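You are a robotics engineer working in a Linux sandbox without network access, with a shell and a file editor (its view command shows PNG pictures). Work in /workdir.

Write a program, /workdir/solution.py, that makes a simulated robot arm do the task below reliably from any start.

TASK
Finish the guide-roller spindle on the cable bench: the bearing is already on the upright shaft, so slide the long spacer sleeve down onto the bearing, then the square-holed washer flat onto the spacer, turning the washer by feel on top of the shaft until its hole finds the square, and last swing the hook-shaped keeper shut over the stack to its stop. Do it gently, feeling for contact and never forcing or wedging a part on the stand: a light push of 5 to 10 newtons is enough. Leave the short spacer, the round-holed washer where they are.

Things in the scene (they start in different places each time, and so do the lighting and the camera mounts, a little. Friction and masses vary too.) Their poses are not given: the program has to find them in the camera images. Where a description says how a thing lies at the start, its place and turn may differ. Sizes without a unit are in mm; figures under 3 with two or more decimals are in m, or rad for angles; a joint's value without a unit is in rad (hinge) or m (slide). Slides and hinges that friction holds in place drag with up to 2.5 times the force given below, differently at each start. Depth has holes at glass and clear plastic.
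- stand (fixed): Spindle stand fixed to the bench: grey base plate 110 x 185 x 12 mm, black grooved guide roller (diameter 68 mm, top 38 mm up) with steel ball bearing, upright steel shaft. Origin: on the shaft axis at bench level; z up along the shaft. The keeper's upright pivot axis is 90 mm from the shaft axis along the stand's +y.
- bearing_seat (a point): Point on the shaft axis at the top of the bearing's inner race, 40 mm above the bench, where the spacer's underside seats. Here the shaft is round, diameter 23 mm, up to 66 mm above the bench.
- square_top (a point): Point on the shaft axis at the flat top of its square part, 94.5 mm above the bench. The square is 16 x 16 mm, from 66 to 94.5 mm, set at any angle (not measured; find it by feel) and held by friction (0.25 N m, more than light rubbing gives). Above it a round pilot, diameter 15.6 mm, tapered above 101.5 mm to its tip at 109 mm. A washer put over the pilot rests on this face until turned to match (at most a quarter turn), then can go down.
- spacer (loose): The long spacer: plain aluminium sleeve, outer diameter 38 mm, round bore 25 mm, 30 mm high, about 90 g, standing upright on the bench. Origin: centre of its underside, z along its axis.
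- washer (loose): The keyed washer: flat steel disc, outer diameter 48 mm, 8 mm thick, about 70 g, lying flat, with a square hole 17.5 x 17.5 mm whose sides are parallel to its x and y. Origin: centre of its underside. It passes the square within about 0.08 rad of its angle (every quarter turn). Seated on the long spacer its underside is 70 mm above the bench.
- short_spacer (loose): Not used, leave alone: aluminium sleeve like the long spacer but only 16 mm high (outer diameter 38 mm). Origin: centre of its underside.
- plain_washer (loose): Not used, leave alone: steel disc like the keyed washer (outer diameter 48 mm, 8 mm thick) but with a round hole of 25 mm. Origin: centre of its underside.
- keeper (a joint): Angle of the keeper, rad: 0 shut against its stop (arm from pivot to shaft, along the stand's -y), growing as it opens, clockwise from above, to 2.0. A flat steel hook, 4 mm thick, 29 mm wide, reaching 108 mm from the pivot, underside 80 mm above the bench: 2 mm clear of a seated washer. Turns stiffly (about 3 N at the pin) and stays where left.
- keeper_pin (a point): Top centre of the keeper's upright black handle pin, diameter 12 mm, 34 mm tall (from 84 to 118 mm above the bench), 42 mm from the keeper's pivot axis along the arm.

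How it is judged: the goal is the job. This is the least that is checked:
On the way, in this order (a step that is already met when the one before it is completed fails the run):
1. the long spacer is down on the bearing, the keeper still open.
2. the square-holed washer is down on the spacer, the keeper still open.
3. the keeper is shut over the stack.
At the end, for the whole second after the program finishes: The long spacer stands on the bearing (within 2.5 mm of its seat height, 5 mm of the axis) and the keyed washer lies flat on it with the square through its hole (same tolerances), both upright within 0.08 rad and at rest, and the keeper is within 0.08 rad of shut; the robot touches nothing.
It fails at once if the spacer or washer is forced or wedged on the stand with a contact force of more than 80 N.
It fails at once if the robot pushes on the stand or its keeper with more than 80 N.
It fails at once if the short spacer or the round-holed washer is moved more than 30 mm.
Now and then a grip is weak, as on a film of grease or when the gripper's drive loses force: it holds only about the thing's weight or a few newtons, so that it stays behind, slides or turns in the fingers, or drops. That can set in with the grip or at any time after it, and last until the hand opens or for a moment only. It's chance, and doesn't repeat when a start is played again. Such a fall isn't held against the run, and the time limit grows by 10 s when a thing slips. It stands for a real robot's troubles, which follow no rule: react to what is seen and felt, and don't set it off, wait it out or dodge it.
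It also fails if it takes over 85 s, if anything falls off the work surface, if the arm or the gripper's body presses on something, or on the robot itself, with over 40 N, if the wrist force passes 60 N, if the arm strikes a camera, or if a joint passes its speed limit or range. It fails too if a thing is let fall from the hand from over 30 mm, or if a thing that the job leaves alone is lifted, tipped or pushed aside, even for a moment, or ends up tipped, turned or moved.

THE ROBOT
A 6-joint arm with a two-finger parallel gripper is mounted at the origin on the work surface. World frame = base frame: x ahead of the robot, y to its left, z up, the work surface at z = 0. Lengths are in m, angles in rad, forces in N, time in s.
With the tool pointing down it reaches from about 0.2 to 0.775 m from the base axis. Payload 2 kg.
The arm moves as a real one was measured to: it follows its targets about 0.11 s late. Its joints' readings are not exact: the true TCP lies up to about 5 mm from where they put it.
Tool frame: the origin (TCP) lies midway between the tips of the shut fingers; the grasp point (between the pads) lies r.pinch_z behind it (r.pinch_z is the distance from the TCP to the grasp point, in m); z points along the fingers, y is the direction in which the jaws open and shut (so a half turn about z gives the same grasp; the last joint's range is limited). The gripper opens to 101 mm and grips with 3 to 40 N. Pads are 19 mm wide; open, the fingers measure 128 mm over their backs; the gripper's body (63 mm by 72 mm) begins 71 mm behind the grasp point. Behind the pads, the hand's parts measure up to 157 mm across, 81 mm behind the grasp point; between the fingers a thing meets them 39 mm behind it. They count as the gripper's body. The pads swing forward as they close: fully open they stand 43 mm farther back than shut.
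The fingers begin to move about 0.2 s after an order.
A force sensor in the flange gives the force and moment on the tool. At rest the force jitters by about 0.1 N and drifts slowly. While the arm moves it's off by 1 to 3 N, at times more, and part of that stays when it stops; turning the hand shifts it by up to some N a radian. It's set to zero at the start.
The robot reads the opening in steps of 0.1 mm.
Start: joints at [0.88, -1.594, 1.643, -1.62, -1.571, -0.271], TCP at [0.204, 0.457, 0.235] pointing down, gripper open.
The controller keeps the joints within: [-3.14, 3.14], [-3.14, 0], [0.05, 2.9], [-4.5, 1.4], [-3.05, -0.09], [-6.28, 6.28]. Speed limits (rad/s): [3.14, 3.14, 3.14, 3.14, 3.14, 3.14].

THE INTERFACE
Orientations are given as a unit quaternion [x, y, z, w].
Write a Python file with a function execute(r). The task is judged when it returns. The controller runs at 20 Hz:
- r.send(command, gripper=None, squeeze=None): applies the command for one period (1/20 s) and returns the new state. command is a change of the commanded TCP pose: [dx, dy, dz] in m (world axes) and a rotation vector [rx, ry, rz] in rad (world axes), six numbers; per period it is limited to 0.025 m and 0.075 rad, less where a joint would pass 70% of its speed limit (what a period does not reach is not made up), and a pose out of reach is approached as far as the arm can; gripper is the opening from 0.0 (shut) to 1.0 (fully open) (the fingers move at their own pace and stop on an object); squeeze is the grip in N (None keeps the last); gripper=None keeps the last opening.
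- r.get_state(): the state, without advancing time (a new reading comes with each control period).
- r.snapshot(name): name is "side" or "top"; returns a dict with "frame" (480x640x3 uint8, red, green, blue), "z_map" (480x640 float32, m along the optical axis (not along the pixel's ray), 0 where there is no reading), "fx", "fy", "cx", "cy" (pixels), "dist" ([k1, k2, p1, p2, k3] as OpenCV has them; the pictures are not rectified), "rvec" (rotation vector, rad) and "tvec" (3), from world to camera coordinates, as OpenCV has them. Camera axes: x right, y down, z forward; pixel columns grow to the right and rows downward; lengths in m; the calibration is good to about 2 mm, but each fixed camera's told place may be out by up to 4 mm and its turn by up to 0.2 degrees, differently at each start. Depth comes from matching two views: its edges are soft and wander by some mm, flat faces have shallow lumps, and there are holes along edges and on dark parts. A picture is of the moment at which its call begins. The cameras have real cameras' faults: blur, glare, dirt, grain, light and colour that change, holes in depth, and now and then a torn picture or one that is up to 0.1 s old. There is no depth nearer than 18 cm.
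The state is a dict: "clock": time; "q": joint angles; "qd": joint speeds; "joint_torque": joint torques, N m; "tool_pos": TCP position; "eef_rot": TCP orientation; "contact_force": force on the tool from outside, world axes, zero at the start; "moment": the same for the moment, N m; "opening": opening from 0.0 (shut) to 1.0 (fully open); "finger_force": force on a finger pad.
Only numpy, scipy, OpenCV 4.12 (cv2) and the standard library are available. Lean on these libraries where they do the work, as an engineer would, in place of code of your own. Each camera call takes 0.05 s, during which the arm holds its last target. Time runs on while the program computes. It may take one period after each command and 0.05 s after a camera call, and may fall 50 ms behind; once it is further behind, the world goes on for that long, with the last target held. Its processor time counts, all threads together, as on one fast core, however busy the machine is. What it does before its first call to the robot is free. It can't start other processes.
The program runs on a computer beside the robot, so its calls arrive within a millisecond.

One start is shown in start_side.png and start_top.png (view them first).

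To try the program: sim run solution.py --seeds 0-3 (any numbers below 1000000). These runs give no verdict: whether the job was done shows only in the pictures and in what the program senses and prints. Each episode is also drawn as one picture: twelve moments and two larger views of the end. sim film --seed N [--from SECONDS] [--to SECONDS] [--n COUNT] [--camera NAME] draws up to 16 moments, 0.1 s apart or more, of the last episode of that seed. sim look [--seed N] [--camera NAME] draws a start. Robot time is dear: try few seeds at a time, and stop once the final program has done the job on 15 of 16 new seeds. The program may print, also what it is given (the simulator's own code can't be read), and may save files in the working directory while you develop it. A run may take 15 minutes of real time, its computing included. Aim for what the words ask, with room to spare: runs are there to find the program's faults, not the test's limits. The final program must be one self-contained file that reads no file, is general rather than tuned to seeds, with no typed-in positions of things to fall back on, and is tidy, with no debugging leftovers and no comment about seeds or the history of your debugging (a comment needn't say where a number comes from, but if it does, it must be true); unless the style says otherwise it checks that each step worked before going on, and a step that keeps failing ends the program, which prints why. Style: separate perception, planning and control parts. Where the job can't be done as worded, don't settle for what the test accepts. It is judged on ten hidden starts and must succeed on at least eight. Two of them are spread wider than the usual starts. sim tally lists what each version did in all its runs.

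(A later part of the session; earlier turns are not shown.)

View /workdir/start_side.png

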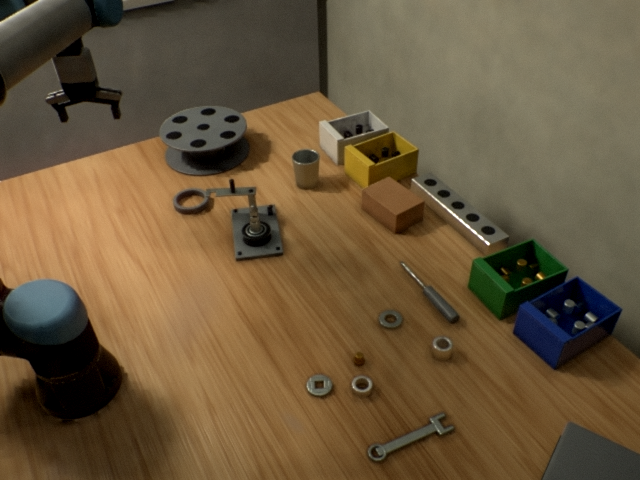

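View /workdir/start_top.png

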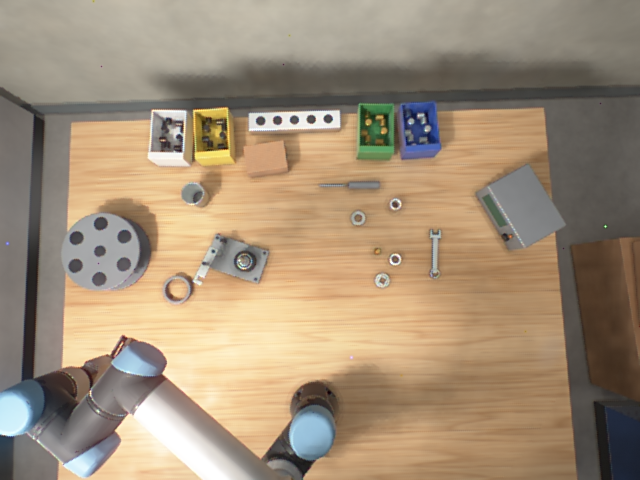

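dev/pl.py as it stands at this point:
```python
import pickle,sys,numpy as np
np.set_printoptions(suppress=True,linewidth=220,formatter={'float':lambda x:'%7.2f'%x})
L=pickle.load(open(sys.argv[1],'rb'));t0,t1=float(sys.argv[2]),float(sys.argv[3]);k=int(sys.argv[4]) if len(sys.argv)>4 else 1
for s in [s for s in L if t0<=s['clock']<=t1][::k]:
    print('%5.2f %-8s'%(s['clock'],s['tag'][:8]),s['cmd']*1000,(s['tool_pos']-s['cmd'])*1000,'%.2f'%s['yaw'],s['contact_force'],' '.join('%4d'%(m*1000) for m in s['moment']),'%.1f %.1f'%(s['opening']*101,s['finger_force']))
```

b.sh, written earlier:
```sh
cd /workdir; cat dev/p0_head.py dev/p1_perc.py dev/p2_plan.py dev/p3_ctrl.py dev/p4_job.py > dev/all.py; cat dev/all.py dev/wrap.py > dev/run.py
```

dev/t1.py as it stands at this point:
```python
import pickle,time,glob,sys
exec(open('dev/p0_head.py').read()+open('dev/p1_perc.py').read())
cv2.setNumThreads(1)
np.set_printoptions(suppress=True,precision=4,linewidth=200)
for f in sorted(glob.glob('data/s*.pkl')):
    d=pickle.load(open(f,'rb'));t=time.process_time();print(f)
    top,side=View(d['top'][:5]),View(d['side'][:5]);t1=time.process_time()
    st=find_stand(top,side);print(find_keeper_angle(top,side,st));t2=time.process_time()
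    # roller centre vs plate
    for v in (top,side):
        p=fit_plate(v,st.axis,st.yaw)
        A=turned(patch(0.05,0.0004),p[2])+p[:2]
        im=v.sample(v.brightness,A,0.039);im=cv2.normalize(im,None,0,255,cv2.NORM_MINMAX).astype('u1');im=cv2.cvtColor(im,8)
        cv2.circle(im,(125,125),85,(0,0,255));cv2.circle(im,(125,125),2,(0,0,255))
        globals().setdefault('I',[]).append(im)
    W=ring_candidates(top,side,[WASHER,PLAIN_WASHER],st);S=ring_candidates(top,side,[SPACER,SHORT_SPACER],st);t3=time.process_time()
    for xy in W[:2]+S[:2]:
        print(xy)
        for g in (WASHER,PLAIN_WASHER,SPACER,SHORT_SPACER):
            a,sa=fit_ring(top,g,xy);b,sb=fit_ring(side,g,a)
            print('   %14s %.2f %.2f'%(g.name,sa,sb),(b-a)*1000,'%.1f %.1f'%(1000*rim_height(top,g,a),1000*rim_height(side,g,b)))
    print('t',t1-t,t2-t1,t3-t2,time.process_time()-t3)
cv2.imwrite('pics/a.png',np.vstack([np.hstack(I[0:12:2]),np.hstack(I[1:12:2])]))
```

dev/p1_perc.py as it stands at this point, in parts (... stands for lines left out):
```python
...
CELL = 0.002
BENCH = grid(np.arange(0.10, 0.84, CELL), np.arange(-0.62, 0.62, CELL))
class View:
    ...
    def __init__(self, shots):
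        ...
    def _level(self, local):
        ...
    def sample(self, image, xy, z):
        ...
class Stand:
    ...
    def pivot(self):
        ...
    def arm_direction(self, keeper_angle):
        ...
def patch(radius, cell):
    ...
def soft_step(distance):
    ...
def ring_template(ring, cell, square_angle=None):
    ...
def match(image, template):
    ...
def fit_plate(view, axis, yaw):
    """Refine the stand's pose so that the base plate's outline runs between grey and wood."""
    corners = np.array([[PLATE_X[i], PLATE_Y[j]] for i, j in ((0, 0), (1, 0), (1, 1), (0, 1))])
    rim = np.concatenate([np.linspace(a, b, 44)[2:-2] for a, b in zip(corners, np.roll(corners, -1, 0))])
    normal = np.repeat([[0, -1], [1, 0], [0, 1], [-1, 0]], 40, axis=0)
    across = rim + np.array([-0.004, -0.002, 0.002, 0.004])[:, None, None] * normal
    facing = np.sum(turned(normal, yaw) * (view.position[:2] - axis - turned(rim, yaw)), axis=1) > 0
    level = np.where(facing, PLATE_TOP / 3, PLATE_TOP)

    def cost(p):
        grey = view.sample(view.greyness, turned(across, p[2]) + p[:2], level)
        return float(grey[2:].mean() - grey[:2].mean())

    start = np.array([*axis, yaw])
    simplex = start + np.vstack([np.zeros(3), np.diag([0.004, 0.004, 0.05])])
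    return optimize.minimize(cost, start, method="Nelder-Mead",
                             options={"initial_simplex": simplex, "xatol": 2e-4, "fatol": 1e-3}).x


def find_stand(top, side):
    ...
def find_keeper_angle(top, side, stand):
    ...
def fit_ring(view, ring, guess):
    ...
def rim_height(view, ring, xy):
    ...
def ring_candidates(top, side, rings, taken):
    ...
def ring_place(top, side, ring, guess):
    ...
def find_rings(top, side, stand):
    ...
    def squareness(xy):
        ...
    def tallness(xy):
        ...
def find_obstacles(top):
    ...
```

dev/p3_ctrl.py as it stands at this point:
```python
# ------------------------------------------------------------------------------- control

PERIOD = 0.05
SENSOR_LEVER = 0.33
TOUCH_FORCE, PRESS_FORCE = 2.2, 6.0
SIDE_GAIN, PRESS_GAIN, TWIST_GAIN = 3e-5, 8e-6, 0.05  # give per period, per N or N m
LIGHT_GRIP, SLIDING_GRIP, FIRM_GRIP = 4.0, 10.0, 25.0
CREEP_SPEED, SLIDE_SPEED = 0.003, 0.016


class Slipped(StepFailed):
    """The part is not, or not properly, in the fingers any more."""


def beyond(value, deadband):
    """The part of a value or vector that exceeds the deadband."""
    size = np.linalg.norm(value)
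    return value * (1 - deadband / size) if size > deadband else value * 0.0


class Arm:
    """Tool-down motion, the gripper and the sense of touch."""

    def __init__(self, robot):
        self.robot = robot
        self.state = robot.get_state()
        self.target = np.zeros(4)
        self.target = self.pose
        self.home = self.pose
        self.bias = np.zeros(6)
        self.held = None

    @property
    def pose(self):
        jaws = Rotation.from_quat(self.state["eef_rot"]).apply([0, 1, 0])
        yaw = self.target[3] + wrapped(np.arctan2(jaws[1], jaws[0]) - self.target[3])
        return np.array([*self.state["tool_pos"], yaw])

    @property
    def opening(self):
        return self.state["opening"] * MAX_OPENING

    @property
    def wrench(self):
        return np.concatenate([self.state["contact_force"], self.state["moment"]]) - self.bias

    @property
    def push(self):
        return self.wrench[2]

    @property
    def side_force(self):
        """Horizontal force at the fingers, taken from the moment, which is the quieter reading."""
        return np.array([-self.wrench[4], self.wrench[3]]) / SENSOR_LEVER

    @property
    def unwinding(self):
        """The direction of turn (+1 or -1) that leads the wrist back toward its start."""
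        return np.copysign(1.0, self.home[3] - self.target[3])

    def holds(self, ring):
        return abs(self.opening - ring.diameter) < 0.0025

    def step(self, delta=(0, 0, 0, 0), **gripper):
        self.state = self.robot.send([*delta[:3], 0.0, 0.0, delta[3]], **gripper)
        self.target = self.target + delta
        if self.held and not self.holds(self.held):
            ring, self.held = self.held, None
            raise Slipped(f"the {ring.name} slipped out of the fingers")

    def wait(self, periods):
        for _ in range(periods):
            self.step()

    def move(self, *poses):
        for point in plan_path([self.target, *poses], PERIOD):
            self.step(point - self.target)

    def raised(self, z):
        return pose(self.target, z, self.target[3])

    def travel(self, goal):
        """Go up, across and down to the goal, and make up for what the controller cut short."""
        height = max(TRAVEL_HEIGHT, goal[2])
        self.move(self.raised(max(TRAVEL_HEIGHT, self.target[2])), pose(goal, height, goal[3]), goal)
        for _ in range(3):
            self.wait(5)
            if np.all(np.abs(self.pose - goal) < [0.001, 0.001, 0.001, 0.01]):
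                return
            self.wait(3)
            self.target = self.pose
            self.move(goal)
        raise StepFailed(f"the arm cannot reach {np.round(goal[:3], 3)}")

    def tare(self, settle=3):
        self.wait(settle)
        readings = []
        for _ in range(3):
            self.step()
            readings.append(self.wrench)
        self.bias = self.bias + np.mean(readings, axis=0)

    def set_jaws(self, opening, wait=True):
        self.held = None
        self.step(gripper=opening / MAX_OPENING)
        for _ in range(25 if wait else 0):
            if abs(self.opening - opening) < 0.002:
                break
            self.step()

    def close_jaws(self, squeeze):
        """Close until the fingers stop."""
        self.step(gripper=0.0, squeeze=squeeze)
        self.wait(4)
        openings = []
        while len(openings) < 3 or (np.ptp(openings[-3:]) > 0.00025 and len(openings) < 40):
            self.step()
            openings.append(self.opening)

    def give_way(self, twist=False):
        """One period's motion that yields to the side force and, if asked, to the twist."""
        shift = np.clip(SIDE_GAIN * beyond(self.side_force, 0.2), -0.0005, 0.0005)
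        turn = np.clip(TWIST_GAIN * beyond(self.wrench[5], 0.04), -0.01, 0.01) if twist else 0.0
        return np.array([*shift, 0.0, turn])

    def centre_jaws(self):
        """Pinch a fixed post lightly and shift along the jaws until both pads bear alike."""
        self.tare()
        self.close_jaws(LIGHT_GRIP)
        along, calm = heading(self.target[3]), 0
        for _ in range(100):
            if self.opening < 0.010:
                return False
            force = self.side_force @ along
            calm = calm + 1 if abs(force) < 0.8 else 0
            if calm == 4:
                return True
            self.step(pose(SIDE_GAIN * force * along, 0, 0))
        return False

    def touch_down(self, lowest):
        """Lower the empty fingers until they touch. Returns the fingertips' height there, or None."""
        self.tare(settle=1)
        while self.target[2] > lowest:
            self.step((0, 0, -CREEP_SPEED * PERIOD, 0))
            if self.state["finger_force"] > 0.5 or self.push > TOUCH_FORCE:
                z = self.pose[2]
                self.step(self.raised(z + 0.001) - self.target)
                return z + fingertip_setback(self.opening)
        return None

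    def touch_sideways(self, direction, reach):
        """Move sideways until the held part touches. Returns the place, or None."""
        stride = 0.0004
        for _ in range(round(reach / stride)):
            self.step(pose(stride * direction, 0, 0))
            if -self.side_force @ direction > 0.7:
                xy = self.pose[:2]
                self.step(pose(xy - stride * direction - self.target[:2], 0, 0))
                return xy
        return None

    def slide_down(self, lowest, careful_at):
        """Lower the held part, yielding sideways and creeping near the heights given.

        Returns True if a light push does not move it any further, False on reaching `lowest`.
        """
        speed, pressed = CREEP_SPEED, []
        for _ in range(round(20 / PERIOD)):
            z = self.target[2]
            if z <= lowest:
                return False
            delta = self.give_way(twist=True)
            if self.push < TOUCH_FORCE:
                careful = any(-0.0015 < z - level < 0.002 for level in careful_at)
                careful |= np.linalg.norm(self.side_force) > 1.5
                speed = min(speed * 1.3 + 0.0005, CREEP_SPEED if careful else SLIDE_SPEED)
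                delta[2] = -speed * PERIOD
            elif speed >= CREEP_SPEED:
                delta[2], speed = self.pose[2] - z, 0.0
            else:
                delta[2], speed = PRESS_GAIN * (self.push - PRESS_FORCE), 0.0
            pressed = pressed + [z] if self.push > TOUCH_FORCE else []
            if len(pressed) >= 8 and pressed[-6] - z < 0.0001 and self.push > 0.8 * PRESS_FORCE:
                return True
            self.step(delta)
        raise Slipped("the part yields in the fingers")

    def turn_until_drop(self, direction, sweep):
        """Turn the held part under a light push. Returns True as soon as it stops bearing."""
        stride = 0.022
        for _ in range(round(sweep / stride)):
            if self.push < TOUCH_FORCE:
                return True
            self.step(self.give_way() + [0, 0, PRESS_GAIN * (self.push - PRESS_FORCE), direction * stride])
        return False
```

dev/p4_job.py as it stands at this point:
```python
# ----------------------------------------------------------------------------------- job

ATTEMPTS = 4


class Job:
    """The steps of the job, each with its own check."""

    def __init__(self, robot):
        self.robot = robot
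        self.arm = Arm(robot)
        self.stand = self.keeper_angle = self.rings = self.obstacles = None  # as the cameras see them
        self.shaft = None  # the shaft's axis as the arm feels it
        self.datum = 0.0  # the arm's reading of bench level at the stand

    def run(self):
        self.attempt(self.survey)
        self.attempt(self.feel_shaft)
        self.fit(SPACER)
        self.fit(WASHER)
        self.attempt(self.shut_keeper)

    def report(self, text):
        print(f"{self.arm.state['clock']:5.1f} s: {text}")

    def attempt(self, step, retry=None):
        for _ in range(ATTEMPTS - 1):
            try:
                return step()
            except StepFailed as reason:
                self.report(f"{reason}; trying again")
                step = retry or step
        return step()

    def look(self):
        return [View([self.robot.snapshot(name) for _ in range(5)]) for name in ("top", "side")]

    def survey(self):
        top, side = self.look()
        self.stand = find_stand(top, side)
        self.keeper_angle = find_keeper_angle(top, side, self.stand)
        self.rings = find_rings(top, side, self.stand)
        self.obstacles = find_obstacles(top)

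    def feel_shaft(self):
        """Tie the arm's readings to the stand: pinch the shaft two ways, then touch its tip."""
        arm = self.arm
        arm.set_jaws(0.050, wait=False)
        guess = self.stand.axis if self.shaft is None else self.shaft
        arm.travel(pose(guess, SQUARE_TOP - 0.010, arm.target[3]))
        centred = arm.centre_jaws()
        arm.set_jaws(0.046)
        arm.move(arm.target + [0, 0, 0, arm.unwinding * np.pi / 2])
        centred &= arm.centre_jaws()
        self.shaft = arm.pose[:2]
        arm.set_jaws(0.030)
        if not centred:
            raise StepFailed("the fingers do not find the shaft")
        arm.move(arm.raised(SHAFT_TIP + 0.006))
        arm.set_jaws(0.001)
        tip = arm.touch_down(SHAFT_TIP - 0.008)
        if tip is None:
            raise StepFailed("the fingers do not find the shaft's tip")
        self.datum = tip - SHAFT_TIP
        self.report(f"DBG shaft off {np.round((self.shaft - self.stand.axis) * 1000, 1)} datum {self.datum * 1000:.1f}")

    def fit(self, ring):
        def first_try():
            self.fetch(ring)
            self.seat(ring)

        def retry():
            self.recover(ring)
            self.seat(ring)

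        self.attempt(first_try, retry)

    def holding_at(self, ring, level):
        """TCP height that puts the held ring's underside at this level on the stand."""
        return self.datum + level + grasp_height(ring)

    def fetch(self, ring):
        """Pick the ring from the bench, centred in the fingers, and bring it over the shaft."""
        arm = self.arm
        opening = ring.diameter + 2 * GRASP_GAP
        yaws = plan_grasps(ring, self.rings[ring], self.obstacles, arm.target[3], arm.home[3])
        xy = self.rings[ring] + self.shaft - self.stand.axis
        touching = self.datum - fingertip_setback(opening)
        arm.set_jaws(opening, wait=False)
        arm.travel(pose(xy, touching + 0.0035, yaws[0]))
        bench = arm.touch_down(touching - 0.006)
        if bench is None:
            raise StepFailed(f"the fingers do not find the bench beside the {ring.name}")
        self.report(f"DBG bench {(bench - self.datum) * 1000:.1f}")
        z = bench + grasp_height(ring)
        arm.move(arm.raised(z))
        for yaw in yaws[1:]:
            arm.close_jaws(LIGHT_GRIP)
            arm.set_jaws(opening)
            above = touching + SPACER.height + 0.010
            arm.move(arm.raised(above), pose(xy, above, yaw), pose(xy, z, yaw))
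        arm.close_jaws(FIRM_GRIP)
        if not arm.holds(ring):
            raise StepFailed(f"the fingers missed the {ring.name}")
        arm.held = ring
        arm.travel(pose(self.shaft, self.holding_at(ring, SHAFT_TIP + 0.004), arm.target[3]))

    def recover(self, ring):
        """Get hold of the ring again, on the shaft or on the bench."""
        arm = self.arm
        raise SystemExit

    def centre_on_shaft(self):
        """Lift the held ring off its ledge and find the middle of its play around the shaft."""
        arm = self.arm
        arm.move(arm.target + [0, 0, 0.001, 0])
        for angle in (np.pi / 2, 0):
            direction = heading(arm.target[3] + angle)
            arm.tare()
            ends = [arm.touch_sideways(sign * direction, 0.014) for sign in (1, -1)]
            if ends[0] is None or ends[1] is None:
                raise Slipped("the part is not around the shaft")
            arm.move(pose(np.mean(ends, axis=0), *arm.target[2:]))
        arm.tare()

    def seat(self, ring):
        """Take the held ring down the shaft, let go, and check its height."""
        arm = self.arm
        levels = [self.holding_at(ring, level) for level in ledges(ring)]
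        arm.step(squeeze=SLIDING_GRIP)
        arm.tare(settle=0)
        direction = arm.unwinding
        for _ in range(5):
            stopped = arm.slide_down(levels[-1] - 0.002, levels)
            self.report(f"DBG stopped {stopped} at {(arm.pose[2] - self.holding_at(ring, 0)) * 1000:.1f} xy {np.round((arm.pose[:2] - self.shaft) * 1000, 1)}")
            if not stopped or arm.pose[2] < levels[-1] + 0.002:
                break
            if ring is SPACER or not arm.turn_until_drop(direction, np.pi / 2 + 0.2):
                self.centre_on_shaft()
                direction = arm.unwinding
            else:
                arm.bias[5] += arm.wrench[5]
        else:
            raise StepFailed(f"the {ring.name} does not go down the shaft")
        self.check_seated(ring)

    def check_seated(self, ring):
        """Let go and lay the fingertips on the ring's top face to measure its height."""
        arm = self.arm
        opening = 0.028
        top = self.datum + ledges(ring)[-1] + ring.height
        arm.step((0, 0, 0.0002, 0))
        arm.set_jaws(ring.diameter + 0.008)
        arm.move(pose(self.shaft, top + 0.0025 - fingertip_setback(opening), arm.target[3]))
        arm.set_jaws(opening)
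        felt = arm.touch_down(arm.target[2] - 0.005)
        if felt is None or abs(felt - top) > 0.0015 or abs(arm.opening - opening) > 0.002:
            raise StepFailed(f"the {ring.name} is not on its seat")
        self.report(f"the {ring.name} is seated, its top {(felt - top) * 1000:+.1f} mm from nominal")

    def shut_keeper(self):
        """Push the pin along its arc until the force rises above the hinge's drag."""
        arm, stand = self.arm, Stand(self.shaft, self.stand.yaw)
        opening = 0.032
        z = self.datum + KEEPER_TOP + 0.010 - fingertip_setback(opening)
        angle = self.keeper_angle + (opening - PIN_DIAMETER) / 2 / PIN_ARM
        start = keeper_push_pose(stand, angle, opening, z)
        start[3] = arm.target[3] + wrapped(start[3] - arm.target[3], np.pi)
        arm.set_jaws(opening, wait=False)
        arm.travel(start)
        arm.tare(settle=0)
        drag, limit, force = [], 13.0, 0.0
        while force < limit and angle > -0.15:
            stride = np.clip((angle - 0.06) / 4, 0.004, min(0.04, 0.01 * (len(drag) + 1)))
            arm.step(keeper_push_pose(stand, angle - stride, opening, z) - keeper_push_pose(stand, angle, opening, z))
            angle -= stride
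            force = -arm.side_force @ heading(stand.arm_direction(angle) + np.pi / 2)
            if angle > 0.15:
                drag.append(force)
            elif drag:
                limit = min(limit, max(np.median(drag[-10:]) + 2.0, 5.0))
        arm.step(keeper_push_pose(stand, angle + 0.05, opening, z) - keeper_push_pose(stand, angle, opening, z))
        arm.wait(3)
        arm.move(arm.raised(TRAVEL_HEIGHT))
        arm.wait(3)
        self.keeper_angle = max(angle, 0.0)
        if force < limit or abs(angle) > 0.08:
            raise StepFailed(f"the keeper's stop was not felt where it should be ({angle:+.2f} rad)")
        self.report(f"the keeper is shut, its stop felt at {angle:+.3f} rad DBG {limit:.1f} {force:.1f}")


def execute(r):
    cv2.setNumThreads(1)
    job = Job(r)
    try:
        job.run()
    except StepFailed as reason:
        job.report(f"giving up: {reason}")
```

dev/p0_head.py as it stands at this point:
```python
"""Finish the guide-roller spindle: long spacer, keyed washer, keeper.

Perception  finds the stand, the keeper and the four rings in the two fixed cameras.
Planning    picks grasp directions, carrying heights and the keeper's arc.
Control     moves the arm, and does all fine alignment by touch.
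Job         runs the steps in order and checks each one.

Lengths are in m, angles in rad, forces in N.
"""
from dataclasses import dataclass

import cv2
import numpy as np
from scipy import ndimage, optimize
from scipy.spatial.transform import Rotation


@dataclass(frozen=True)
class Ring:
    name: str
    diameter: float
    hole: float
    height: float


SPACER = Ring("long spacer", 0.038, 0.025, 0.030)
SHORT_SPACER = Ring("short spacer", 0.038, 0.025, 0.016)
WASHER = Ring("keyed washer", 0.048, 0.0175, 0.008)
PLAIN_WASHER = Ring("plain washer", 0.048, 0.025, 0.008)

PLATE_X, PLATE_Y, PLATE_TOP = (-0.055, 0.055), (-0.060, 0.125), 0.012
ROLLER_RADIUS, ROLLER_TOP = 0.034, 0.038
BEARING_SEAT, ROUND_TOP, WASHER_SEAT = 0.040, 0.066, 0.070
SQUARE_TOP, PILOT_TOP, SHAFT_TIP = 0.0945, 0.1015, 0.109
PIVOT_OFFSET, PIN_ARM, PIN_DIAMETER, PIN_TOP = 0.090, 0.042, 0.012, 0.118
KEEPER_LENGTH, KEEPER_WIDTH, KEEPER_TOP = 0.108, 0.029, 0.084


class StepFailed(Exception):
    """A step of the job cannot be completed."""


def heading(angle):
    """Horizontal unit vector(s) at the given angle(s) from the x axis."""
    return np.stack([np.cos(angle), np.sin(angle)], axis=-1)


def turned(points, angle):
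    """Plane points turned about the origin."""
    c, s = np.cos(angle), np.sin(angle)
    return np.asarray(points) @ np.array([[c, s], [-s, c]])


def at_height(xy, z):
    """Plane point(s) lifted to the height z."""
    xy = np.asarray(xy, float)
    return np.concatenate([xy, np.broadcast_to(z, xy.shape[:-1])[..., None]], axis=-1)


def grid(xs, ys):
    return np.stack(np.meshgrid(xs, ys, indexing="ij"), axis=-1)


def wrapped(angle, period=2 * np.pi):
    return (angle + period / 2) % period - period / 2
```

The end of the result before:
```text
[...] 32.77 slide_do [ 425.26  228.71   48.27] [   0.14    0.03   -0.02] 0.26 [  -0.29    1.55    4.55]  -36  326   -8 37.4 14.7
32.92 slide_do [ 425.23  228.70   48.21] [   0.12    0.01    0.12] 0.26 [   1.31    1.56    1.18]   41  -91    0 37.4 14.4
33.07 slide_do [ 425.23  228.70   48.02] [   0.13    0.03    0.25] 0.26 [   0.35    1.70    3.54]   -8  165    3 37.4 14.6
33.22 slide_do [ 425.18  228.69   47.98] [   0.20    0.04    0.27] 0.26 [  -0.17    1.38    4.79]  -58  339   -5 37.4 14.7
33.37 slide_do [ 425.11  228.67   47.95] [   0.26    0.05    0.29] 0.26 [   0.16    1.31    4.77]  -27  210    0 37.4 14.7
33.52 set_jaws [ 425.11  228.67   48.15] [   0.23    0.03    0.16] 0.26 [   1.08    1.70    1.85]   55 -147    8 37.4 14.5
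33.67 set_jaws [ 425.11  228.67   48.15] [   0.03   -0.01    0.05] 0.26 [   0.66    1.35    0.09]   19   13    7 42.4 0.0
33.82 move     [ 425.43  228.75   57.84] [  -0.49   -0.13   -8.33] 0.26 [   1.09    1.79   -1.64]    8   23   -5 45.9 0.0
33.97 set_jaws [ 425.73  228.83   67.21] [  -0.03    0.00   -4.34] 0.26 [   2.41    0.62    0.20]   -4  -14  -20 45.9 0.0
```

```bash
cd /workdir; python3 dev/pl.py data/log48680.pkl 40.4 43.2 2;python3 dev/pl.py data/log48680.pkl 59.3 64.3 2;python3 dev/pl.py data/log48680.pkl 3.3 5.8 2
```

```text
40.40 move     [ 432.56 -363.61   -8.60] [  -0.11    0.14    4.88] -1.31 [   6.41   -7.73   -0.03] -236 -237  -88 62.0 0.0
40.50 close_ja [ 432.56 -363.61   -8.60] [  -0.16    0.18    0.69] -1.31 [   6.90   -7.85   -0.24] -234 -222  -79 62.0 0.0
40.60 close_ja [ 432.56 -363.61   -8.60] [  -0.05    0.08    0.04] -1.31 [   7.26   -6.81    0.06] -222 -254  -86 62.0 0.0
40.70 close_ja [ 432.56 -363.61   -8.60] [  -0.02    0.04   -0.00] -1.31 [   7.33   -7.41    0.22] -230 -251  -89 50.6 0.0
40.80 close_ja [ 432.56 -363.61   -8.60] [   0.20   -0.28    0.42] -1.31 [   6.73   -6.67    5.09] -130 -163  -88 45.9 23.4
40.90 move     [ 432.56 -363.61   -6.60] [   0.18   -0.25   -1.53] -1.31 [   7.75   -7.63    2.34] -392 -416 -100 45.9 23.4
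41.00 move     [ 432.56 -363.61    3.40] [  -0.20    0.22   -9.01] -1.31 [   6.58   -8.08   -2.25] -243 -224  -94 45.9 24.5
41.10 move     [ 432.56 -363.61   21.40] [  -0.24    0.30  -17.08] -1.31 [   6.73   -8.44   -1.96] -269 -235 -102 46.3 12.2
41.20 move     [ 432.56 -363.61   41.40] [  -0.09    0.12  -19.97] -1.31 [   5.93   -7.85   -1.03] -252 -222  -80 46.4 10.9
41.30 move     [ 432.56 -363.61   61.40] [   0.01   -0.03  -20.29] -1.31 [   8.32   -8.26   -2.24] -276 -247 -104 46.4 10.9
41.40 move     [ 432.56 -363.61   81.40] [   0.05   -0.07  -20.31] -1.31 [   7.17   -8.06   -1.92] -239 -242 -106 46.4 10.9
41.50 move     [ 432.56 -363.61  101.40] [   0.06   -0.08  -20.29] -1.31 [   6.77   -7.33   -2.99] -228 -224  -99 46.4 10.9
41.60 move     [ 432.56 -363.61  121.40] [   0.06   -0.09  -20.29] -1.31 [   7.56   -7.90   -1.52] -228 -246  -96 46.4 10.9
41.70 move     [ 434.11 -359.00  138.84] [  -1.33   -4.37  -17.87] -1.31 [   7.34   -9.41   -1.12] -379 -183  -91 46.4 10.9
41.80 move     [ 440.54 -339.99  148.28] [  -5.59  -17.21  -10.76] -1.31 [   5.49  -10.25    0.04] -554 -110  -96 46.4 10.9
41.90 move     [ 451.65 -307.09  150.00] [ -10.18  -30.99   -3.14] -1.31 [   6.00  -11.13    0.53] -558 -114  -83 46.4 10.9
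42.00 move     [ 463.82 -271.09  150.00] [ -11.62  -35.76   -0.44] -1.31 [   8.16   -9.18   -1.76] -344 -225  -99 46.4 10.9
42.10 move     [ 475.98 -235.09  150.00] [ -11.80  -36.28   -0.09] -1.31 [   5.99   -8.20   -1.07] -282 -241  -98 46.4 10.9
42.20 move     [ 488.15 -199.09  150.00] [ -11.81  -36.37   -0.03] -1.31 [   8.18   -6.27   -0.97] -232 -226  -85 46.4 10.9
42.30 move     [ 500.31 -163.09  150.00] [ -11.81  -36.38   -0.02] -1.31 [   8.90   -9.42   -0.78] -268 -238  -93 46.4 10.9
42.40 move     [ 512.47 -127.09  150.00] [ -11.81  -36.41   -0.00] -1.31 [   6.59   -8.32   -1.66] -266 -246  -94 46.4 10.9
42.50 move     [ 524.64  -91.09  150.00] [ -11.83  -36.44   -0.01] -1.31 [   5.97   -9.85   -0.81] -264 -235  -86 46.4 10.9
42.60 move     [ 536.80  -55.09  150.00] [ -11.86  -36.50   -0.04] -1.31 [   7.12   -8.64   -0.99] -270 -237  -97 46.4 10.9
42.70 move     [ 548.97  -19.09  150.00] [ -11.87  -36.54   -0.00] -1.31 [   8.07   -7.89   -0.48] -269 -241 -106 46.4 10.9
42.80 move     [ 561.13   16.91  150.00] [ -11.87  -36.58    0.01] -1.31 [   7.38   -7.60   -0.56] -237 -190  -79 46.4 10.9
42.90 move     [ 570.30   44.06  145.08] [  -9.20  -28.91    4.38] -1.31 [   7.61   -5.17   -1.92]  -45 -316  -88 46.4 10.9
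43.00 move     [ 574.61   56.81  132.16] [  -4.79  -15.30   11.86] -1.31 [   7.74   -5.96    0.83]   49 -306  -92 46.4 10.9
43.10 move     [ 574.94   57.78  115.23] [  -0.92   -3.29   15.99] -1.31 [   7.83   -7.15   -0.50]  -41 -318  -97 46.4 10.9
43.20 move     [ 574.94   57.78  105.75] [  -0.29   -0.31   10.34] -1.31 [   7.24   -6.77   -1.84] -201 -245  -84 46.4 10.9
59.30 tare     [ 578.67  171.47   87.75] [  -0.02    0.01    0.02] 0.97 [  -8.39   -2.03   -0.48]  -60  286   -5 32.0 0.0
59.40 tare     [ 578.67  171.47   87.75] [  -0.00    0.01    0.00] 0.97 [  -8.13   -2.08   -0.31]  -65  278    3 32.0 0.0
59.50 shut_kee [ 577.77  170.54   87.75] [   0.77    0.74   -0.01] 1.00 [  -8.53   -2.70    0.07]  -55  264    3 32.0 0.0
59.60 shut_kee [ 575.78  168.26   87.75] [   1.82    2.08   -0.00] 1.07 [  -8.59   -2.23    0.58]  -27  276   -7 32.0 0.0
59.70 shut_kee [ 573.70  165.50   87.75] [   2.02    2.68   -0.03] 1.15 [  -7.71   -1.87   -1.24]  -49  273    0 32.0 0.0
59.80 shut_kee [ 571.86  162.58   87.75] [   1.88    2.93    0.00] 1.23 [ -10.72   -3.22   -0.22]  -89  328  -16 32.0 0.0
59.90 shut_kee [ 570.25  159.53   87.75] [   1.66    3.07    0.01] 1.31 [  -8.61   -3.75   -0.91] -109  333  -17 32.0 0.0
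60.00 shut_kee [ 568.90  156.35   87.75] [   1.62    3.38    0.08] 1.39 [  -4.75   -1.56   -4.58]  733 -992  -33 32.1 2.4
60.10 shut_kee [ 567.80  153.08   87.75] [   1.47    3.67    0.09] 1.47 [  -5.46   -2.83   -3.42]  834 -848  -37 32.1 2.5
60.20 shut_kee [ 566.96  149.73   87.75] [   1.21    3.79    0.10] 1.55 [  -7.23   -0.40   -0.73]  949 -701  -58 32.1 2.5
60.30 shut_kee [ 566.40  146.32   87.75] [   0.89    3.93    0.12] 1.63 [  -7.56   -1.59   -1.43] 1045 -583  -56 32.1 2.5
60.40 shut_kee [ 566.11  142.88   87.75] [   0.57    4.03    0.11] 1.71 [  -8.50   -3.35   -0.75] 1097 -430  -48 32.1 2.5
60.50 shut_kee [ 566.10  139.43   87.75] [   0.26    4.09    0.13] 1.79 [  -9.41   -3.16   -1.27] 1173 -264  -47 32.1 2.5
60.60 shut_kee [ 566.36  135.98   87.75] [  -0.07    4.13    0.12] 1.87 [  -9.20   -4.00   -0.53] 1239  -56  -53 32.1 2.5
60.70 shut_kee [ 566.90  132.57   87.75] [  -0.40    4.13    0.12] 1.95 [ -10.24   -4.47   -0.38] 1299  163  -60 32.1 2.6
60.80 shut_kee [ 567.71  129.21   87.75] [  -0.74    4.14    0.10] 2.03 [ -10.12   -4.75    0.56] 1335  353  -58 32.1 2.6
60.90 shut_kee [ 568.78  125.93   87.75] [  -1.06    4.09    0.12] 2.11 [  -9.86   -5.08    2.44] 1318  581  -51 32.1 2.6
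61.00 shut_kee [ 570.11  122.75   87.75] [  -1.38    4.00    0.10] 2.19 [ -11.25   -7.32    1.72] 1285  803  -56 32.1 2.6
61.10 shut_kee [ 571.70  119.68   87.75] [  -1.70    3.89    0.10] 2.27 [ -12.06   -6.70    2.07] 1234 1055  -55 32.1 2.7
61.20 shut_kee [ 573.52  116.75   87.75] [  -1.98    3.72    0.11] 2.35 [ -12.21   -7.86    1.95] 1145 1239  -49 32.1 2.7
61.30 shut_kee [ 575.57  113.97   87.75] [  -2.28    3.55    0.10] 2.43 [ -13.29   -8.45    3.52] 1053 1493  -62 32.1 2.7
61.40 shut_kee [ 577.84  111.36   87.75] [  -2.56    3.35    0.09] 2.51 [ -15.09  -10.03    4.65]  894 1712  -69 32.1 2.7
61.50 shut_kee [ 580.30  108.95   87.75] [  -2.79    3.09    0.10] 2.59 [ -13.40  -11.49    3.99]  790 1805  -68 32.1 2.7
61.60 shut_kee [ 582.96  106.74   87.75] [  -3.01    2.86    0.10] 2.67 [ -12.66  -11.81    3.87]  644 1864  -82 32.1 2.7
61.70 shut_kee [ 585.78  104.75   87.75] [  -3.19    2.58    0.10] 2.75 [ -12.95  -13.00    2.83]  480 1943 -112 32.1 2.7
61.80 shut_kee [ 588.75  102.99   87.75] [  -3.36    2.30    0.10] 2.83 [ -12.44  -12.66    3.91]  402 1907 -103 32.1 2.7
61.90 shut_kee [ 591.85  101.47   87.75] [  -3.51    2.02    0.09] 2.91 [ -11.83  -13.72    4.58]  274 1930 -115 32.1 2.7
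62.00 shut_kee [ 595.04  100.22   87.75] [  -3.58    1.72    0.10] 2.99 [ -10.25  -14.25    4.07]  190 1864 -111 32.1 2.7
62.10 shut_kee [ 597.16   99.54   87.75] [  -2.68    1.16    0.10] 3.04 [ -10.42  -15.20    4.24]  108 1771 -126 32.1 2.6
62.20 shut_kee [ 598.37   99.21   87.75] [  -1.72    0.74    0.09] 3.07 [  -9.75  -15.41    4.10]   67 1654 -152 32.1 2.4
62.30 shut_kee [ 599.05   99.03   87.75] [  -1.11    0.54    0.08] 3.09 [  -8.38  -15.34    3.95]   46 1554 -134 32.1 2.3
62.40 shut_kee [ 599.44   98.94   87.75] [  -0.71    0.43    0.12] 3.10 [  -8.81  -15.19    4.29]   55 1482 -155 32.1 2.2
62.50 shut_kee [ 599.78   98.86   87.75] [  -0.64    0.42    0.09] 3.11 [  -8.35  -15.65    4.07]   40 1453 -153 32.1 2.1
62.60 shut_kee [ 600.12   98.79   87.75] [  -0.60    0.40    0.12] 3.11 [  -8.29  -15.06    3.13]   45 1451 -155 32.1 2.1
62.70 shut_kee [ 600.45   98.72   87.75] [  -0.61    0.40    0.12] 3.12 [  -7.89  -15.73    3.46]   40 1448 -166 32.1 2.1
62.80 shut_kee [ 600.79   98.65   87.75] [  -0.62    0.40    0.10] 3.13 [  -7.64  -15.66    3.21]   56 1456 -148 32.1 2.1
62.90 shut_kee [ 601.13   98.58   87.75] [  -0.62    0.40    0.09] 3.14 [  -8.07  -14.94    3.71]   69 1447 -148 32.1 2.1
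63.00 shut_kee [ 601.47   98.52   87.75] [  -0.62    0.40    0.10] 3.15 [  -8.35  -14.95    3.48]   50 1445 -157 32.1 2.1
63.10 shut_kee [ 601.81   98.46   87.75] [  -0.61    0.39    0.10] 3.15 [  -7.83  -15.33    4.66]   32 1420 -152 32.1 2.1
63.20 shut_kee [ 602.15   98.40   87.75] [  -0.63    0.38    0.10] 3.16 [  -7.78  -15.75    4.08]   29 1425 -153 32.1 2.1
63.30 shut_kee [ 602.49   98.34   87.75] [  -0.63    0.37    0.09] 3.17 [  -6.77  -15.36    2.98]   30 1414 -164 32.1 2.1
63.40 shut_kee [ 602.83   98.29   87.75] [  -0.61    0.37    0.11] 3.18 [  -7.34  -15.39    3.74]   34 1412 -164 32.1 2.1
63.50 shut_kee [ 603.17   98.24   87.75] [  -0.64    0.38    0.09] 3.19 [  -7.59  -15.86    3.50]   15 1432 -165 32.1 2.1
63.60 shut_kee [ 603.52   98.20   87.75] [  -0.76    0.44    0.08] 3.19 [  -9.29  -15.44    5.13]  244 2097 -162 32.1 3.2
63.70 shut_kee [ 603.86   98.15   87.75] [  -0.95    0.56    0.05] 3.20 [ -11.20  -15.05    6.14]  451 2781 -154 32.2 4.3
63.80 shut_kee [ 601.73   98.47   87.75] [   0.82    0.25    0.08] 3.15 [  -4.63  -16.18    1.11] -243  824 -155 32.1 1.1
63.90 shut_kee [ 601.73   98.47   87.75] [   0.16    0.04    0.04] 3.15 [  -3.10  -16.93   -0.72] -576  119 -153 32.0 0.0
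64.00 move     [ 601.73   98.47   93.75] [  -0.11    0.02   -5.19] 3.15 [  -3.72  -17.81   -1.14] -574  128 -159 32.0 0.0
64.10 move     [ 601.73   98.47  107.75] [  -0.25    0.04  -13.00] 3.15 [  -3.99  -16.84   -2.46] -595  147 -165 32.0 0.0
64.20 move     [ 601.73   98.47  127.75] [  -0.19   -0.00  -19.12] 3.15 [  -3.51  -17.41   -0.58] -568  110 -146 32.0 0.0
64.30 move     [ 601.73   98.47  142.65] [   0.13   -0.00  -15.65] 3.15 [  -4.70  -17.53    0.99] -595  113 -163 32.0 0.0
 3.30 tare     [ 581.18   59.39   84.50] [   0.00   -0.00    0.00] 0.00 [   0.51    0.48   -0.25]   35   -9  -15 50.0 0.0
 3.40 close_ja [ 581.18   59.39   84.50] [   0.01   -0.00    0.01] 0.00 [   0.50    0.45   -0.18]   28  -19   -2 50.0 0.0
 3.50 close_ja [ 581.18   59.39   84.50] [   0.01    0.02    0.02] 0.00 [   0.54    0.57   -0.16]   19  -16   -2 50.0 0.0
 3.60 close_ja [ 581.18   59.39   84.50] [   0.00    0.02    0.00] 0.00 [   0.33    0.47   -0.46]   20  -23   -9 45.0 0.0
 3.70 close_ja [ 581.18   59.39   84.50] [   0.01    0.01    0.00] 0.00 [   0.43    0.44   -0.43]   32  -21  -10 32.3 0.0
 3.80 close_ja [ 581.18   59.39   84.50] [  -0.40    0.25    0.05] 0.00 [  -5.43    1.89    4.26]  564 1894    8 29.7 2.9
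 3.90 centre_j [ 581.02   59.46   84.50] [  -0.29    0.19    0.04] 0.00 [  -5.41    1.59    4.17]  554 1881    2 29.7 2.9
 4.00 centre_j [ 580.70   59.60   84.50] [  -0.10    0.17    0.06] 0.00 [  -5.87    2.29    4.71]  592 1852    0 29.3 2.8
 4.10 centre_j [ 580.38   59.75   84.50] [  -0.04    0.14    0.12] 0.00 [  -5.40    2.18    5.18]  626 1792  -11 28.9 2.8
 4.20 centre_j [ 580.06   59.89   84.50] [  -0.04    0.16    0.11] 0.00 [  -5.31    2.75    5.02]  708 1808    4 28.1 2.8
 4.30 centre_j [ 579.74   60.03   84.50] [  -0.04    0.18    0.10] 0.00 [  -4.90    2.54    4.74]  715 1797   -8 27.4 2.8
 4.40 centre_j [ 579.42   60.18   84.50] [  -0.04    0.18    0.11] 0.00 [  -5.74    2.51    4.42]  722 1810    4 26.7 2.8
 4.50 centre_j [ 579.10   60.32   84.50] [  -0.04    0.19    0.11] 0.00 [  -5.09    2.34    4.71]  734 1795    0 26.0 2.9
 4.60 centre_j [ 578.77   60.46   84.50] [  -0.03    0.20    0.11] 0.00 [  -5.18    2.49    4.80]  733 1796    1 25.2 2.9
 4.70 centre_j [ 578.45   60.61   84.50] [  -0.04    0.20    0.10] 0.00 [  -5.75    2.52    5.05]  761 1810  -16 24.6 2.9
 4.80 centre_j [ 578.13   60.75   84.50] [  -0.02    0.21    0.11] 0.00 [  -5.60    2.42    4.59]  757 1809   -3 23.9 2.9
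 4.90 centre_j [ 577.80   60.90   84.50] [  -0.03    0.22    0.10] 0.00 [  -5.49    2.43    4.71]  774 1803    3 23.2 2.9
 5.00 centre_j [ 577.48   61.04   84.50] [  -0.04    0.22    0.10] 0.00 [  -5.82    2.40    4.63]  779 1805  -17 22.5 2.9
 5.10 centre_j [ 577.15   61.19   84.50] [  -0.02    0.21    0.12] 0.00 [  -5.88    2.31    4.63]  792 1812    0 21.8 2.9
 5.20 centre_j [ 576.82   61.33   84.50] [   0.05    0.19    0.15] 0.00 [  -4.89    1.55    4.10]  639 1380    6 21.3 3.0
 5.30 centre_j [ 576.60   61.43   84.50] [   0.14    0.13    0.18] 0.00 [  -2.48    1.27    2.99]  458  765    0 21.3 3.1
 5.40 centre_j [ 576.47   61.49   84.50] [   0.17    0.11    0.19] 0.00 [  -1.46    1.09    2.13]  353  331   26 21.3 3.2
 5.50 centre_j [ 576.41   61.52   84.50] [   0.18    0.10    0.22] 0.00 [  -0.73    0.54    1.68]  281   82   33 21.3 3.3
 5.60 centre_j [ 576.38   61.53   84.50] [   0.19    0.09    0.22] 0.00 [  -0.36    0.21    1.57]  266  -40   22 21.3 3.3
 5.70 set_jaws [ 576.38   61.53   84.50] [   0.19    0.10    0.23] 0.00 [  -0.26    0.59    1.55]  252  -87   23 21.2 3.3
 5.80 set_jaws [ 576.38   61.53   84.50] [   0.18    0.10    0.23] 0.00 [  -0.05    0.50    1.46]  240 -107   27 21.2 3.3
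```

```bash
cd /workdir; cat > dev/ed.py <<'E'
def sub(f,*pairs):
    s=open(f).read()
    for a,b in zip(pairs[::2],pairs[1::2]):
        assert s.count(a)==1,(f,a,s.count(a));s=s.replace(a,b)
    open(f,'w').write(s)
def block(f,a,b,new):
    s=open(f).read();i=s.index(a);j=s.index(b,i) if b else len(s)
    open(f,'w').write(s[:i]+new+s[j:])
E
cd dev; python3 - <<'E'
from ed import *
sub('p1_perc.py','PLATE_TOP / 3, PLATE_TOP','0.7 * PLATE_TOP, PLATE_TOP')
f='p3_ctrl.py'
sub(f,'2.2, 6.0','2.2, 6.5','4.0, 10.0, 25.0','4.0, 10.0, 20.0',
'CREEP_SPEED, SLIDE_SPEED = 0.003, 0.016','CREEP_SPEED, TOUCH_SPEED, SLIDE_SPEED = 0.003, 0.0045, 0.018',
'return abs(self.opening - ring.diameter) < 0.0025','return -0.004 < self.opening - ring.diameter < 0.002',
'''        for _ in range(25 if wait else 0):
            if abs(self.opening - opening) < 0.002:
''','''        for count in range(25 if wait else 0):
            blocked = count > 5 and self.opening > opening and self.pad_force > 1.0
            if blocked or abs(self.opening - opening) < 0.002:
''',
'''    def close_jaws(self, squeeze):
        """Close until the fingers stop."""
        self.step(gripper=0.0, squeeze=squeeze)''','''    def close_jaws(self, squeeze, opening=0.0):
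        """Close until the fingers stop."""
        self.step(gripper=opening / MAX_OPENING, squeeze=squeeze)''',
'''    @property
    def unwinding''','''    @property
    def pad_force(self):
        """Force on both pads together."""
        return 2 * self.state["finger_force"]

    @property
    def unwinding''',
'''            self.step(pose(SIDE_GAIN * force * along, 0, 0))''','''            hurry = np.clip((self.opening - widest) / 10, 0, 0.0006)
            self.step(pose((SIDE_GAIN * force + hurry * np.tanh(force / 3)) * along, 0, 0))''',
'def centre_jaws(self):','def centre_jaws(self, widest):',
'-CREEP_SPEED * PERIOD, 0))\n            if self.state["finger_force"] > 0.5 or self.push > TOUCH_FORCE:','-TOUCH_SPEED * PERIOD, 0))\n            if self.pad_force > 0.5 or self.push > 2 * TOUCH_FORCE:')
block(f,'    def slide_down',None,'''    def slide_down(self, lowest, careful_at):
        """Lower the held part, yielding sideways and creeping near the heights given.

        Returns True if a light push does not move it any further, False on reaching `lowest`.
        """
        speed, pressed, yielding = CREEP_SPEED, [], 0
        while self.target[2] > lowest:
            z, delta = self.target[2], self.give_way(twist=True)
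            rubbing = np.linalg.norm(self.side_force) > 1.5
            if self.push > TOUCH_FORCE:
                # On first touch, take back the distance by which the target runs ahead of the arm.
                ahead = max(self.pose[2] - z - 0.00025, 0.0) if speed > 0 else 0.0
                delta[2], speed = ahead + PRESS_GAIN * (self.push - PRESS_FORCE), 0.0
                pressed.append(z)
                yielding += 0.3 if rubbing else 1
            else:
                careful = rubbing or any(-0.0008 < z - level < 0.0022 for level in careful_at)
                speed = min(speed * 1.4 + 0.0004, CREEP_SPEED if careful else SLIDE_SPEED)
                delta[2], pressed = -speed * PERIOD, []
                yielding = 0 if speed == SLIDE_SPEED else yielding
            if len(pressed) >= 6 and pressed[-5] - z < 0.0001 and self.push > 0.8 * PRESS_FORCE:
                return True
            if yielding > 35:
                raise Slipped("the part yields in the fingers")
            self.step(delta)
        return False

    def turn_until_drop(self, last_yaw):
        """Turn the held part under a light push. Returns True as soon as it stops bearing."""
        stride = np.copysign(0.022, last_yaw - self.target[3])
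        for _ in range(int((last_yaw - self.target[3]) / stride)):
            self.step(self.give_way() + [0, 0, PRESS_GAIN * (self.push - PRESS_FORCE), stride])
            if self.push < PRESS_FORCE / 2:
                return True
        return False

    def ease_off(self):
        """Lift the held part just clear of what it rests on, and zero the sense of touch."""
        self.step((0, 0, 0.001, 0))
        self.tare()


''')
f='p4_job.py'
sub(f,'centred = arm.centre_jaws()','centred = arm.centre_jaws(SHAFT_DIAMETER)','&= arm.centre_jaws()','&= arm.centre_jaws(SHAFT_DIAMETER)')
sub('p0_head.py','SQUARE_TOP, PILOT_TOP, SHAFT_TIP = 0.0945, 0.1015, 0.109','SQUARE_TOP, PILOT_TOP, SHAFT_TIP, SHAFT_DIAMETER = 0.0945, 0.1015, 0.109, 0.023')
block(f,'    def recover','    def check_seated','''    def recover(self, ring):
        """Get a fresh hold of the ring, wherever it is now."""
        arm = self.arm
        if np.linalg.norm(arm.pose[:2] - self.shaft) < 0.02:
            if arm.held and arm.pose[2] > self.holding_at(ring, PILOT_TOP):
                self.put_back(ring)
            elif self.regrasp_on_shaft(ring):
                return
        arm.set_jaws(ring.diameter + 2 * GRASP_GAP)
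        arm.travel(pose(arm.home, arm.home[2], arm.target[3]))
        top, side = self.look()
        others = [xy for other, xy in self.rings.items() if other is not ring]
        places = ring_candidates(top, side, [ring], [self.stand.axis, *others])
        if not places:
            if self.regrasp_on_shaft(ring):
                return
            raise StepFailed(f"the {ring.name} is nowhere to be found")
        self.rings[ring] = ring_place(top, side, ring, places[0])
        self.obstacles = find_obstacles(top)
        self.fetch(ring)

    def put_back(self, ring):
        """Stand the held ring on the bench where it came from."""
        arm = self.arm
        z = self.holding_at(ring, 0.0)
        arm.move(arm.raised(arm.target[2] + 0.003))
        arm.travel(pose(self.rings[ring] + self.shaft - self.stand.axis, z + 0.02, arm.target[3]))
        arm.tare()
        arm.slide_down(z - 0.0005, [z])

    def regrasp_on_shaft(self, ring):
        """Feel for the ring at each ledge of the shaft, from the top down, and grip it."""
        arm = self.arm
        for level in ledges(ring):
            arm.set_jaws(ring.diameter + 2 * GRASP_GAP)
            goal = pose(self.shaft, self.holding_at(ring, level), arm.target[3])
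            if np.linalg.norm(arm.target[:2] - self.shaft) > 0.005:
                arm.travel(goal)
            else:
                arm.move(goal)
            arm.close_jaws(SLIDING_GRIP, ring.diameter - 0.008)
            if arm.holds(ring):
                arm.held = ring
                arm.ease_off()
                return True
        return False

    def centre_on_shaft(self):
        """Lift the held ring off its ledge and find the middle of its play around the shaft."""
        arm = self.arm
        arm.ease_off()
        for angle in (np.pi / 2, 0):
            direction = heading(arm.target[3] + angle)
            ends = [arm.touch_sideways(sign * direction, 0.012) for sign in (1, -1)]
            if ends[0] is None or ends[1] is None:
                raise Slipped("the part is not felt around the shaft")
            arm.move(pose(np.mean(ends, axis=0), *arm.target[2:]))
            arm.tare()

    def seat(self, ring):
        """Take the held ring down the shaft, let go, and check its height."""
        arm = self.arm
        levels = [self.holding_at(ring, level) for level in ledges(ring)]
        last_yaw = arm.target[3] + arm.unwinding * (np.pi / 2 + 0.2)
        arm.step(squeeze=SLIDING_GRIP)
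        arm.tare(settle=1)
        centrings = 0
        while arm.slide_down(levels[-1] - 0.002, levels) and arm.pose[2] > levels[-1] + 0.002:
            self.report(f"DBG stopped at {(arm.pose[2] - self.holding_at(ring, 0)) * 1000:.1f} xy {np.round((arm.pose[:2] - self.shaft) * 1000, 1)}")
            if arm.pose[2] < levels[-1] + ring.height / 2 + 0.002:
                break  # it may hang low in the fingers and be seated already
            if ring is WASHER and arm.turn_until_drop(last_yaw):
                arm.ease_off()
                continue
            if centrings == 2:
                raise StepFailed(f"the {ring.name} does not go down the shaft")
            centrings += 1
            self.centre_on_shaft()
            last_yaw = arm.target[3] + arm.unwinding * (np.pi / 2 + 0.2)
        self.report(f"DBG ended at {(arm.pose[2] - self.holding_at(ring, 0)) * 1000:.1f} xy {np.round((arm.pose[:2] - self.shaft) * 1000, 1)}")
        self.check_seated(ring)

''')
sub(f,'''        self.attempt(first_try, retry)
''','''        self.attempt(first_try, retry)
        del self.rings[ring]
''','force = -arm.side_force @ heading(stand.arm_direction(angle) + np.pi / 2)','force = arm.pad_force')
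E
cd ..; sh dev/b.sh; time sim run dev/run.py --seeds 2-7
```

```text
seed 2: ran (55.34 s, 0.39 s of it while the program computed)
  peaks (forces smoothed over 0.04 s; joint_speed as a share of its limit): {'wrist_N': 14.04, 'joint_speed': 0.46}
  printed:
    DBG stand 0.0054 [0.55  0.016] [ 0.5503  0.0161 -0.3255] [ 0.5477  0.0178 -0.323 ]
    DBG keeper 0.5
    DBG rings [0.18 0.03] [0.007 0.036]
     11.6 s: DBG shaft off [-2.3  0.1] datum -2.8
    DBG clearance 0.02 0.02
     14.9 s: DBG bench -0.0
     26.7 s: DBG ended at 40.4 xy [ 0.1 -0. ]
     28.5 s: the long spacer is seated, its top +0.1 mm from nominal
    DBG clearance 0.02 0.02
     32.0 s: DBG bench 0.7
     40.1 s: DBG stopped at 95.0 xy [ 0.1 -0.1]
     45.1 s: DBG ended at 70.8 xy [-0.   0.1]
     47.0 s: the keyed washer is seated, its top +0.1 mm from nominal
     53.9 s: the keeper is shut, its stop felt at -0.050 rad DBG 10.1 11.3
    tag 60123
seed 3: ran (54.11 s, 0.31 s of it while the program computed)
  peaks (forces smoothed over 0.04 s; joint_speed as a share of its limit): {'wrist_N': 9.43, 'joint_speed': 0.46}
  printed:
    DBG stand 0.0055 [0.568 0.162] [0.5667 0.1642 0.0607] [0.5691 0.1654 0.0618]
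    DBG keeper 0.55
    DBG rings [ 0.17 -0.  ] [0.008 0.035]
     12.0 s: DBG shaft off [-2.8 -2.8] datum -2.9
    DBG clearance 0.02 0.02
     15.9 s: DBG bench 0.2
     28.5 s: DBG ended at 40.5 xy [0.1 0. ]
     30.3 s: the long spacer is seated, its top +0.1 mm from nominal
    DBG clearance 0.02 0.02
     34.1 s: DBG bench 0.4
     44.4 s: DBG ended at 70.7 xy [-0.3  0.2]
     46.3 s: the keyed washer is seated, its top +0.1 mm from nominal
     52.7 s: the keeper is shut, its stop felt at -0.028 rad DBG 7.5 7.8
    tag 35172
seed 4: ran (71.14 s, 0.39 s of it while the program computed)
  peaks (forces smoothed over 0.04 s; joint_speed as a share of its limit): {'wrist_N': 10.92, 'joint_speed': 0.51}
  printed:
    DBG stand 0.0055 [0.592 0.13 ] [ 0.5946  0.1293 -0.3427] [ 0.59    0.1235 -0.3368]
    DBG keeper 0.53
    DBG rings [-0.01  0.15] [0.034 0.012]
     11.6 s: DBG shaft off [1.5 3.4] datum -2.9
    DBG clearance 0.0082 0.0194
     15.6 s: DBG bench 0.1
     18.9 s: the long spacer slipped out of the fingers; trying again
    DBG clearance 0.0106 0.0196
     28.2 s: DBG bench 0.2
     40.9 s: DBG ended at 40.5 xy [0.1 0. ]
     42.7 s: the long spacer is seated, its top +0.1 mm from nominal
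    DBG clearance 0.02 0.02
     46.5 s: DBG bench 0.2
     54.6 s: DBG stopped at 95.0 xy [ 0.1 -0. ]
     60.4 s: DBG ended at 70.7 xy [-0.1  0. ]
     62.3 s: the keyed washer is seated, its top +0.1 mm from nominal
     69.7 s: the keeper is shut, its stop felt at -0.038 rad DBG 9.0 9.4
    tag 38654
seed 5: ran (63.21 s, 0.31 s of it while the program computed)
  peaks (forces smoothed over 0.04 s; joint_speed as a share of its limit): {'wrist_N': 8.52, 'joint_speed': 0.46}
  printed:
    DBG stand 0.0061 [0.616 0.22 ] [ 0.614   0.218  -0.1754] [ 0.6106  0.2152 -0.1736]
    DBG keeper 0.54
    DBG rings [0.16 0.01] [0.03  0.012]
     11.6 s: DBG shaft off [0.1 3.3] datum -3.0
    DBG clearance 0.02 0.02
     15.2 s: DBG bench 0.2
     28.7 s: the part yields in the fingers; trying again
     34.0 s: DBG ended at 40.0 xy [0.1 0. ]
     35.8 s: the long spacer is seated, its top +0.0 mm from nominal
    DBG clearance 0.02 0.02
     40.1 s: DBG bench 0.4
     48.6 s: DBG stopped at 95.0 xy [0.1 0. ]
     53.5 s: DBG ended at 70.6 xy [-0.1  0.1]
     55.4 s: the keyed washer is seated, its top +0.0 mm from nominal
     61.8 s: the keeper is shut, its stop felt at -0.034 rad DBG 6.8 7.2
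    tag 41691
seed 6: ran (58.08 s, 0.28 s of it while the program computed)
  peaks (forces smoothed over 0.04 s; joint_speed as a share of its limit): {'wrist_N': 8.16, 'joint_speed': 0.46}
  printed:
    DBG stand 0.0056 [0.63 0.02] [ 0.6271  0.0198 -0.1066] [ 0.629   0.0176 -0.0981]
    DBG keeper 0.58
    DBG rings [0.14 0.02] [0.012 0.038]
     11.1 s: DBG shaft off [ 0.5 -0.7] datum -3.0
    DBG clearance 0.016 0.02
     14.4 s: DBG bench 0.2
     26.4 s: DBG ended at 40.2 xy [ 0.1 -0. ]
     28.2 s: the long spacer is seated, its top +0.1 mm from nominal
    DBG clearance 0.0175 0.02
     31.5 s: DBG bench 0.5
     38.9 s: DBG stopped at 94.8 xy [ 0.1 -0. ]
     43.7 s: the part yields in the fingers; trying again
     47.6 s: DBG ended at 70.2 xy [ 0.1 -0. ]
     49.5 s: the keyed washer is seated, its top +0.1 mm from nominal
     56.7 s: the keeper is shut, its stop felt at -0.033 rad DBG 7.0 7.1
    tag 59602
seed 7: ran (60.36 s, 0.26 s of it while the program computed)
  peaks (forces smoothed over 0.04 s; joint_speed as a share of its limit): {'wrist_N': 13.92, 'joint_speed': 0.59}
  printed:
    DBG stand 0.0055 [0.522 0.3  ] [ 0.5217  0.3005 -0.2199] [ 0.5247  0.3081 -0.2155]
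    DBG keeper 0.55
    DBG rings [0.16 0.  ] [0.015 0.037]
     11.2 s: DBG shaft off [ 1.8 -2.4] datum -2.9
    DBG clearance 0.02 0.02
     15.1 s: DBG bench 0.6
     27.9 s: DBG ended at 40.4 xy [0.1 0.1]
     29.7 s: the long spacer is seated, its top +0.1 mm from nominal
    DBG clearance 0.02 0.02
     34.0 s: DBG bench 0.2
     43.2 s: DBG stopped at 94.8 xy [-0.  0.]
     49.8 s: DBG ended at 70.7 xy [ 0.3 -0.2]
     51.7 s: the keyed washer is seated, its top +0.0 mm from nominal
     59.0 s: the keeper is shut, its stop felt at -0.058 rad DBG 10.1 10.8
    tag 41182
seed 2 drawn, picture: /workdir/pics/film_15_2.png
seed 3 drawn, picture: /workdir/pics/film_15_3.png
seed 4 drawn, picture: /workdir/pics/film_15_4.png
seed 5 drawn, picture: /workdir/pics/film_15_5.png
seed 6 drawn, picture: /workdir/pics/film_15_6.png
seed 7 drawn, picture: /workdir/pics/film_15_7.png
6 run

real	2m32.687s
user	0m0.030s
sys	0m0.004s
```

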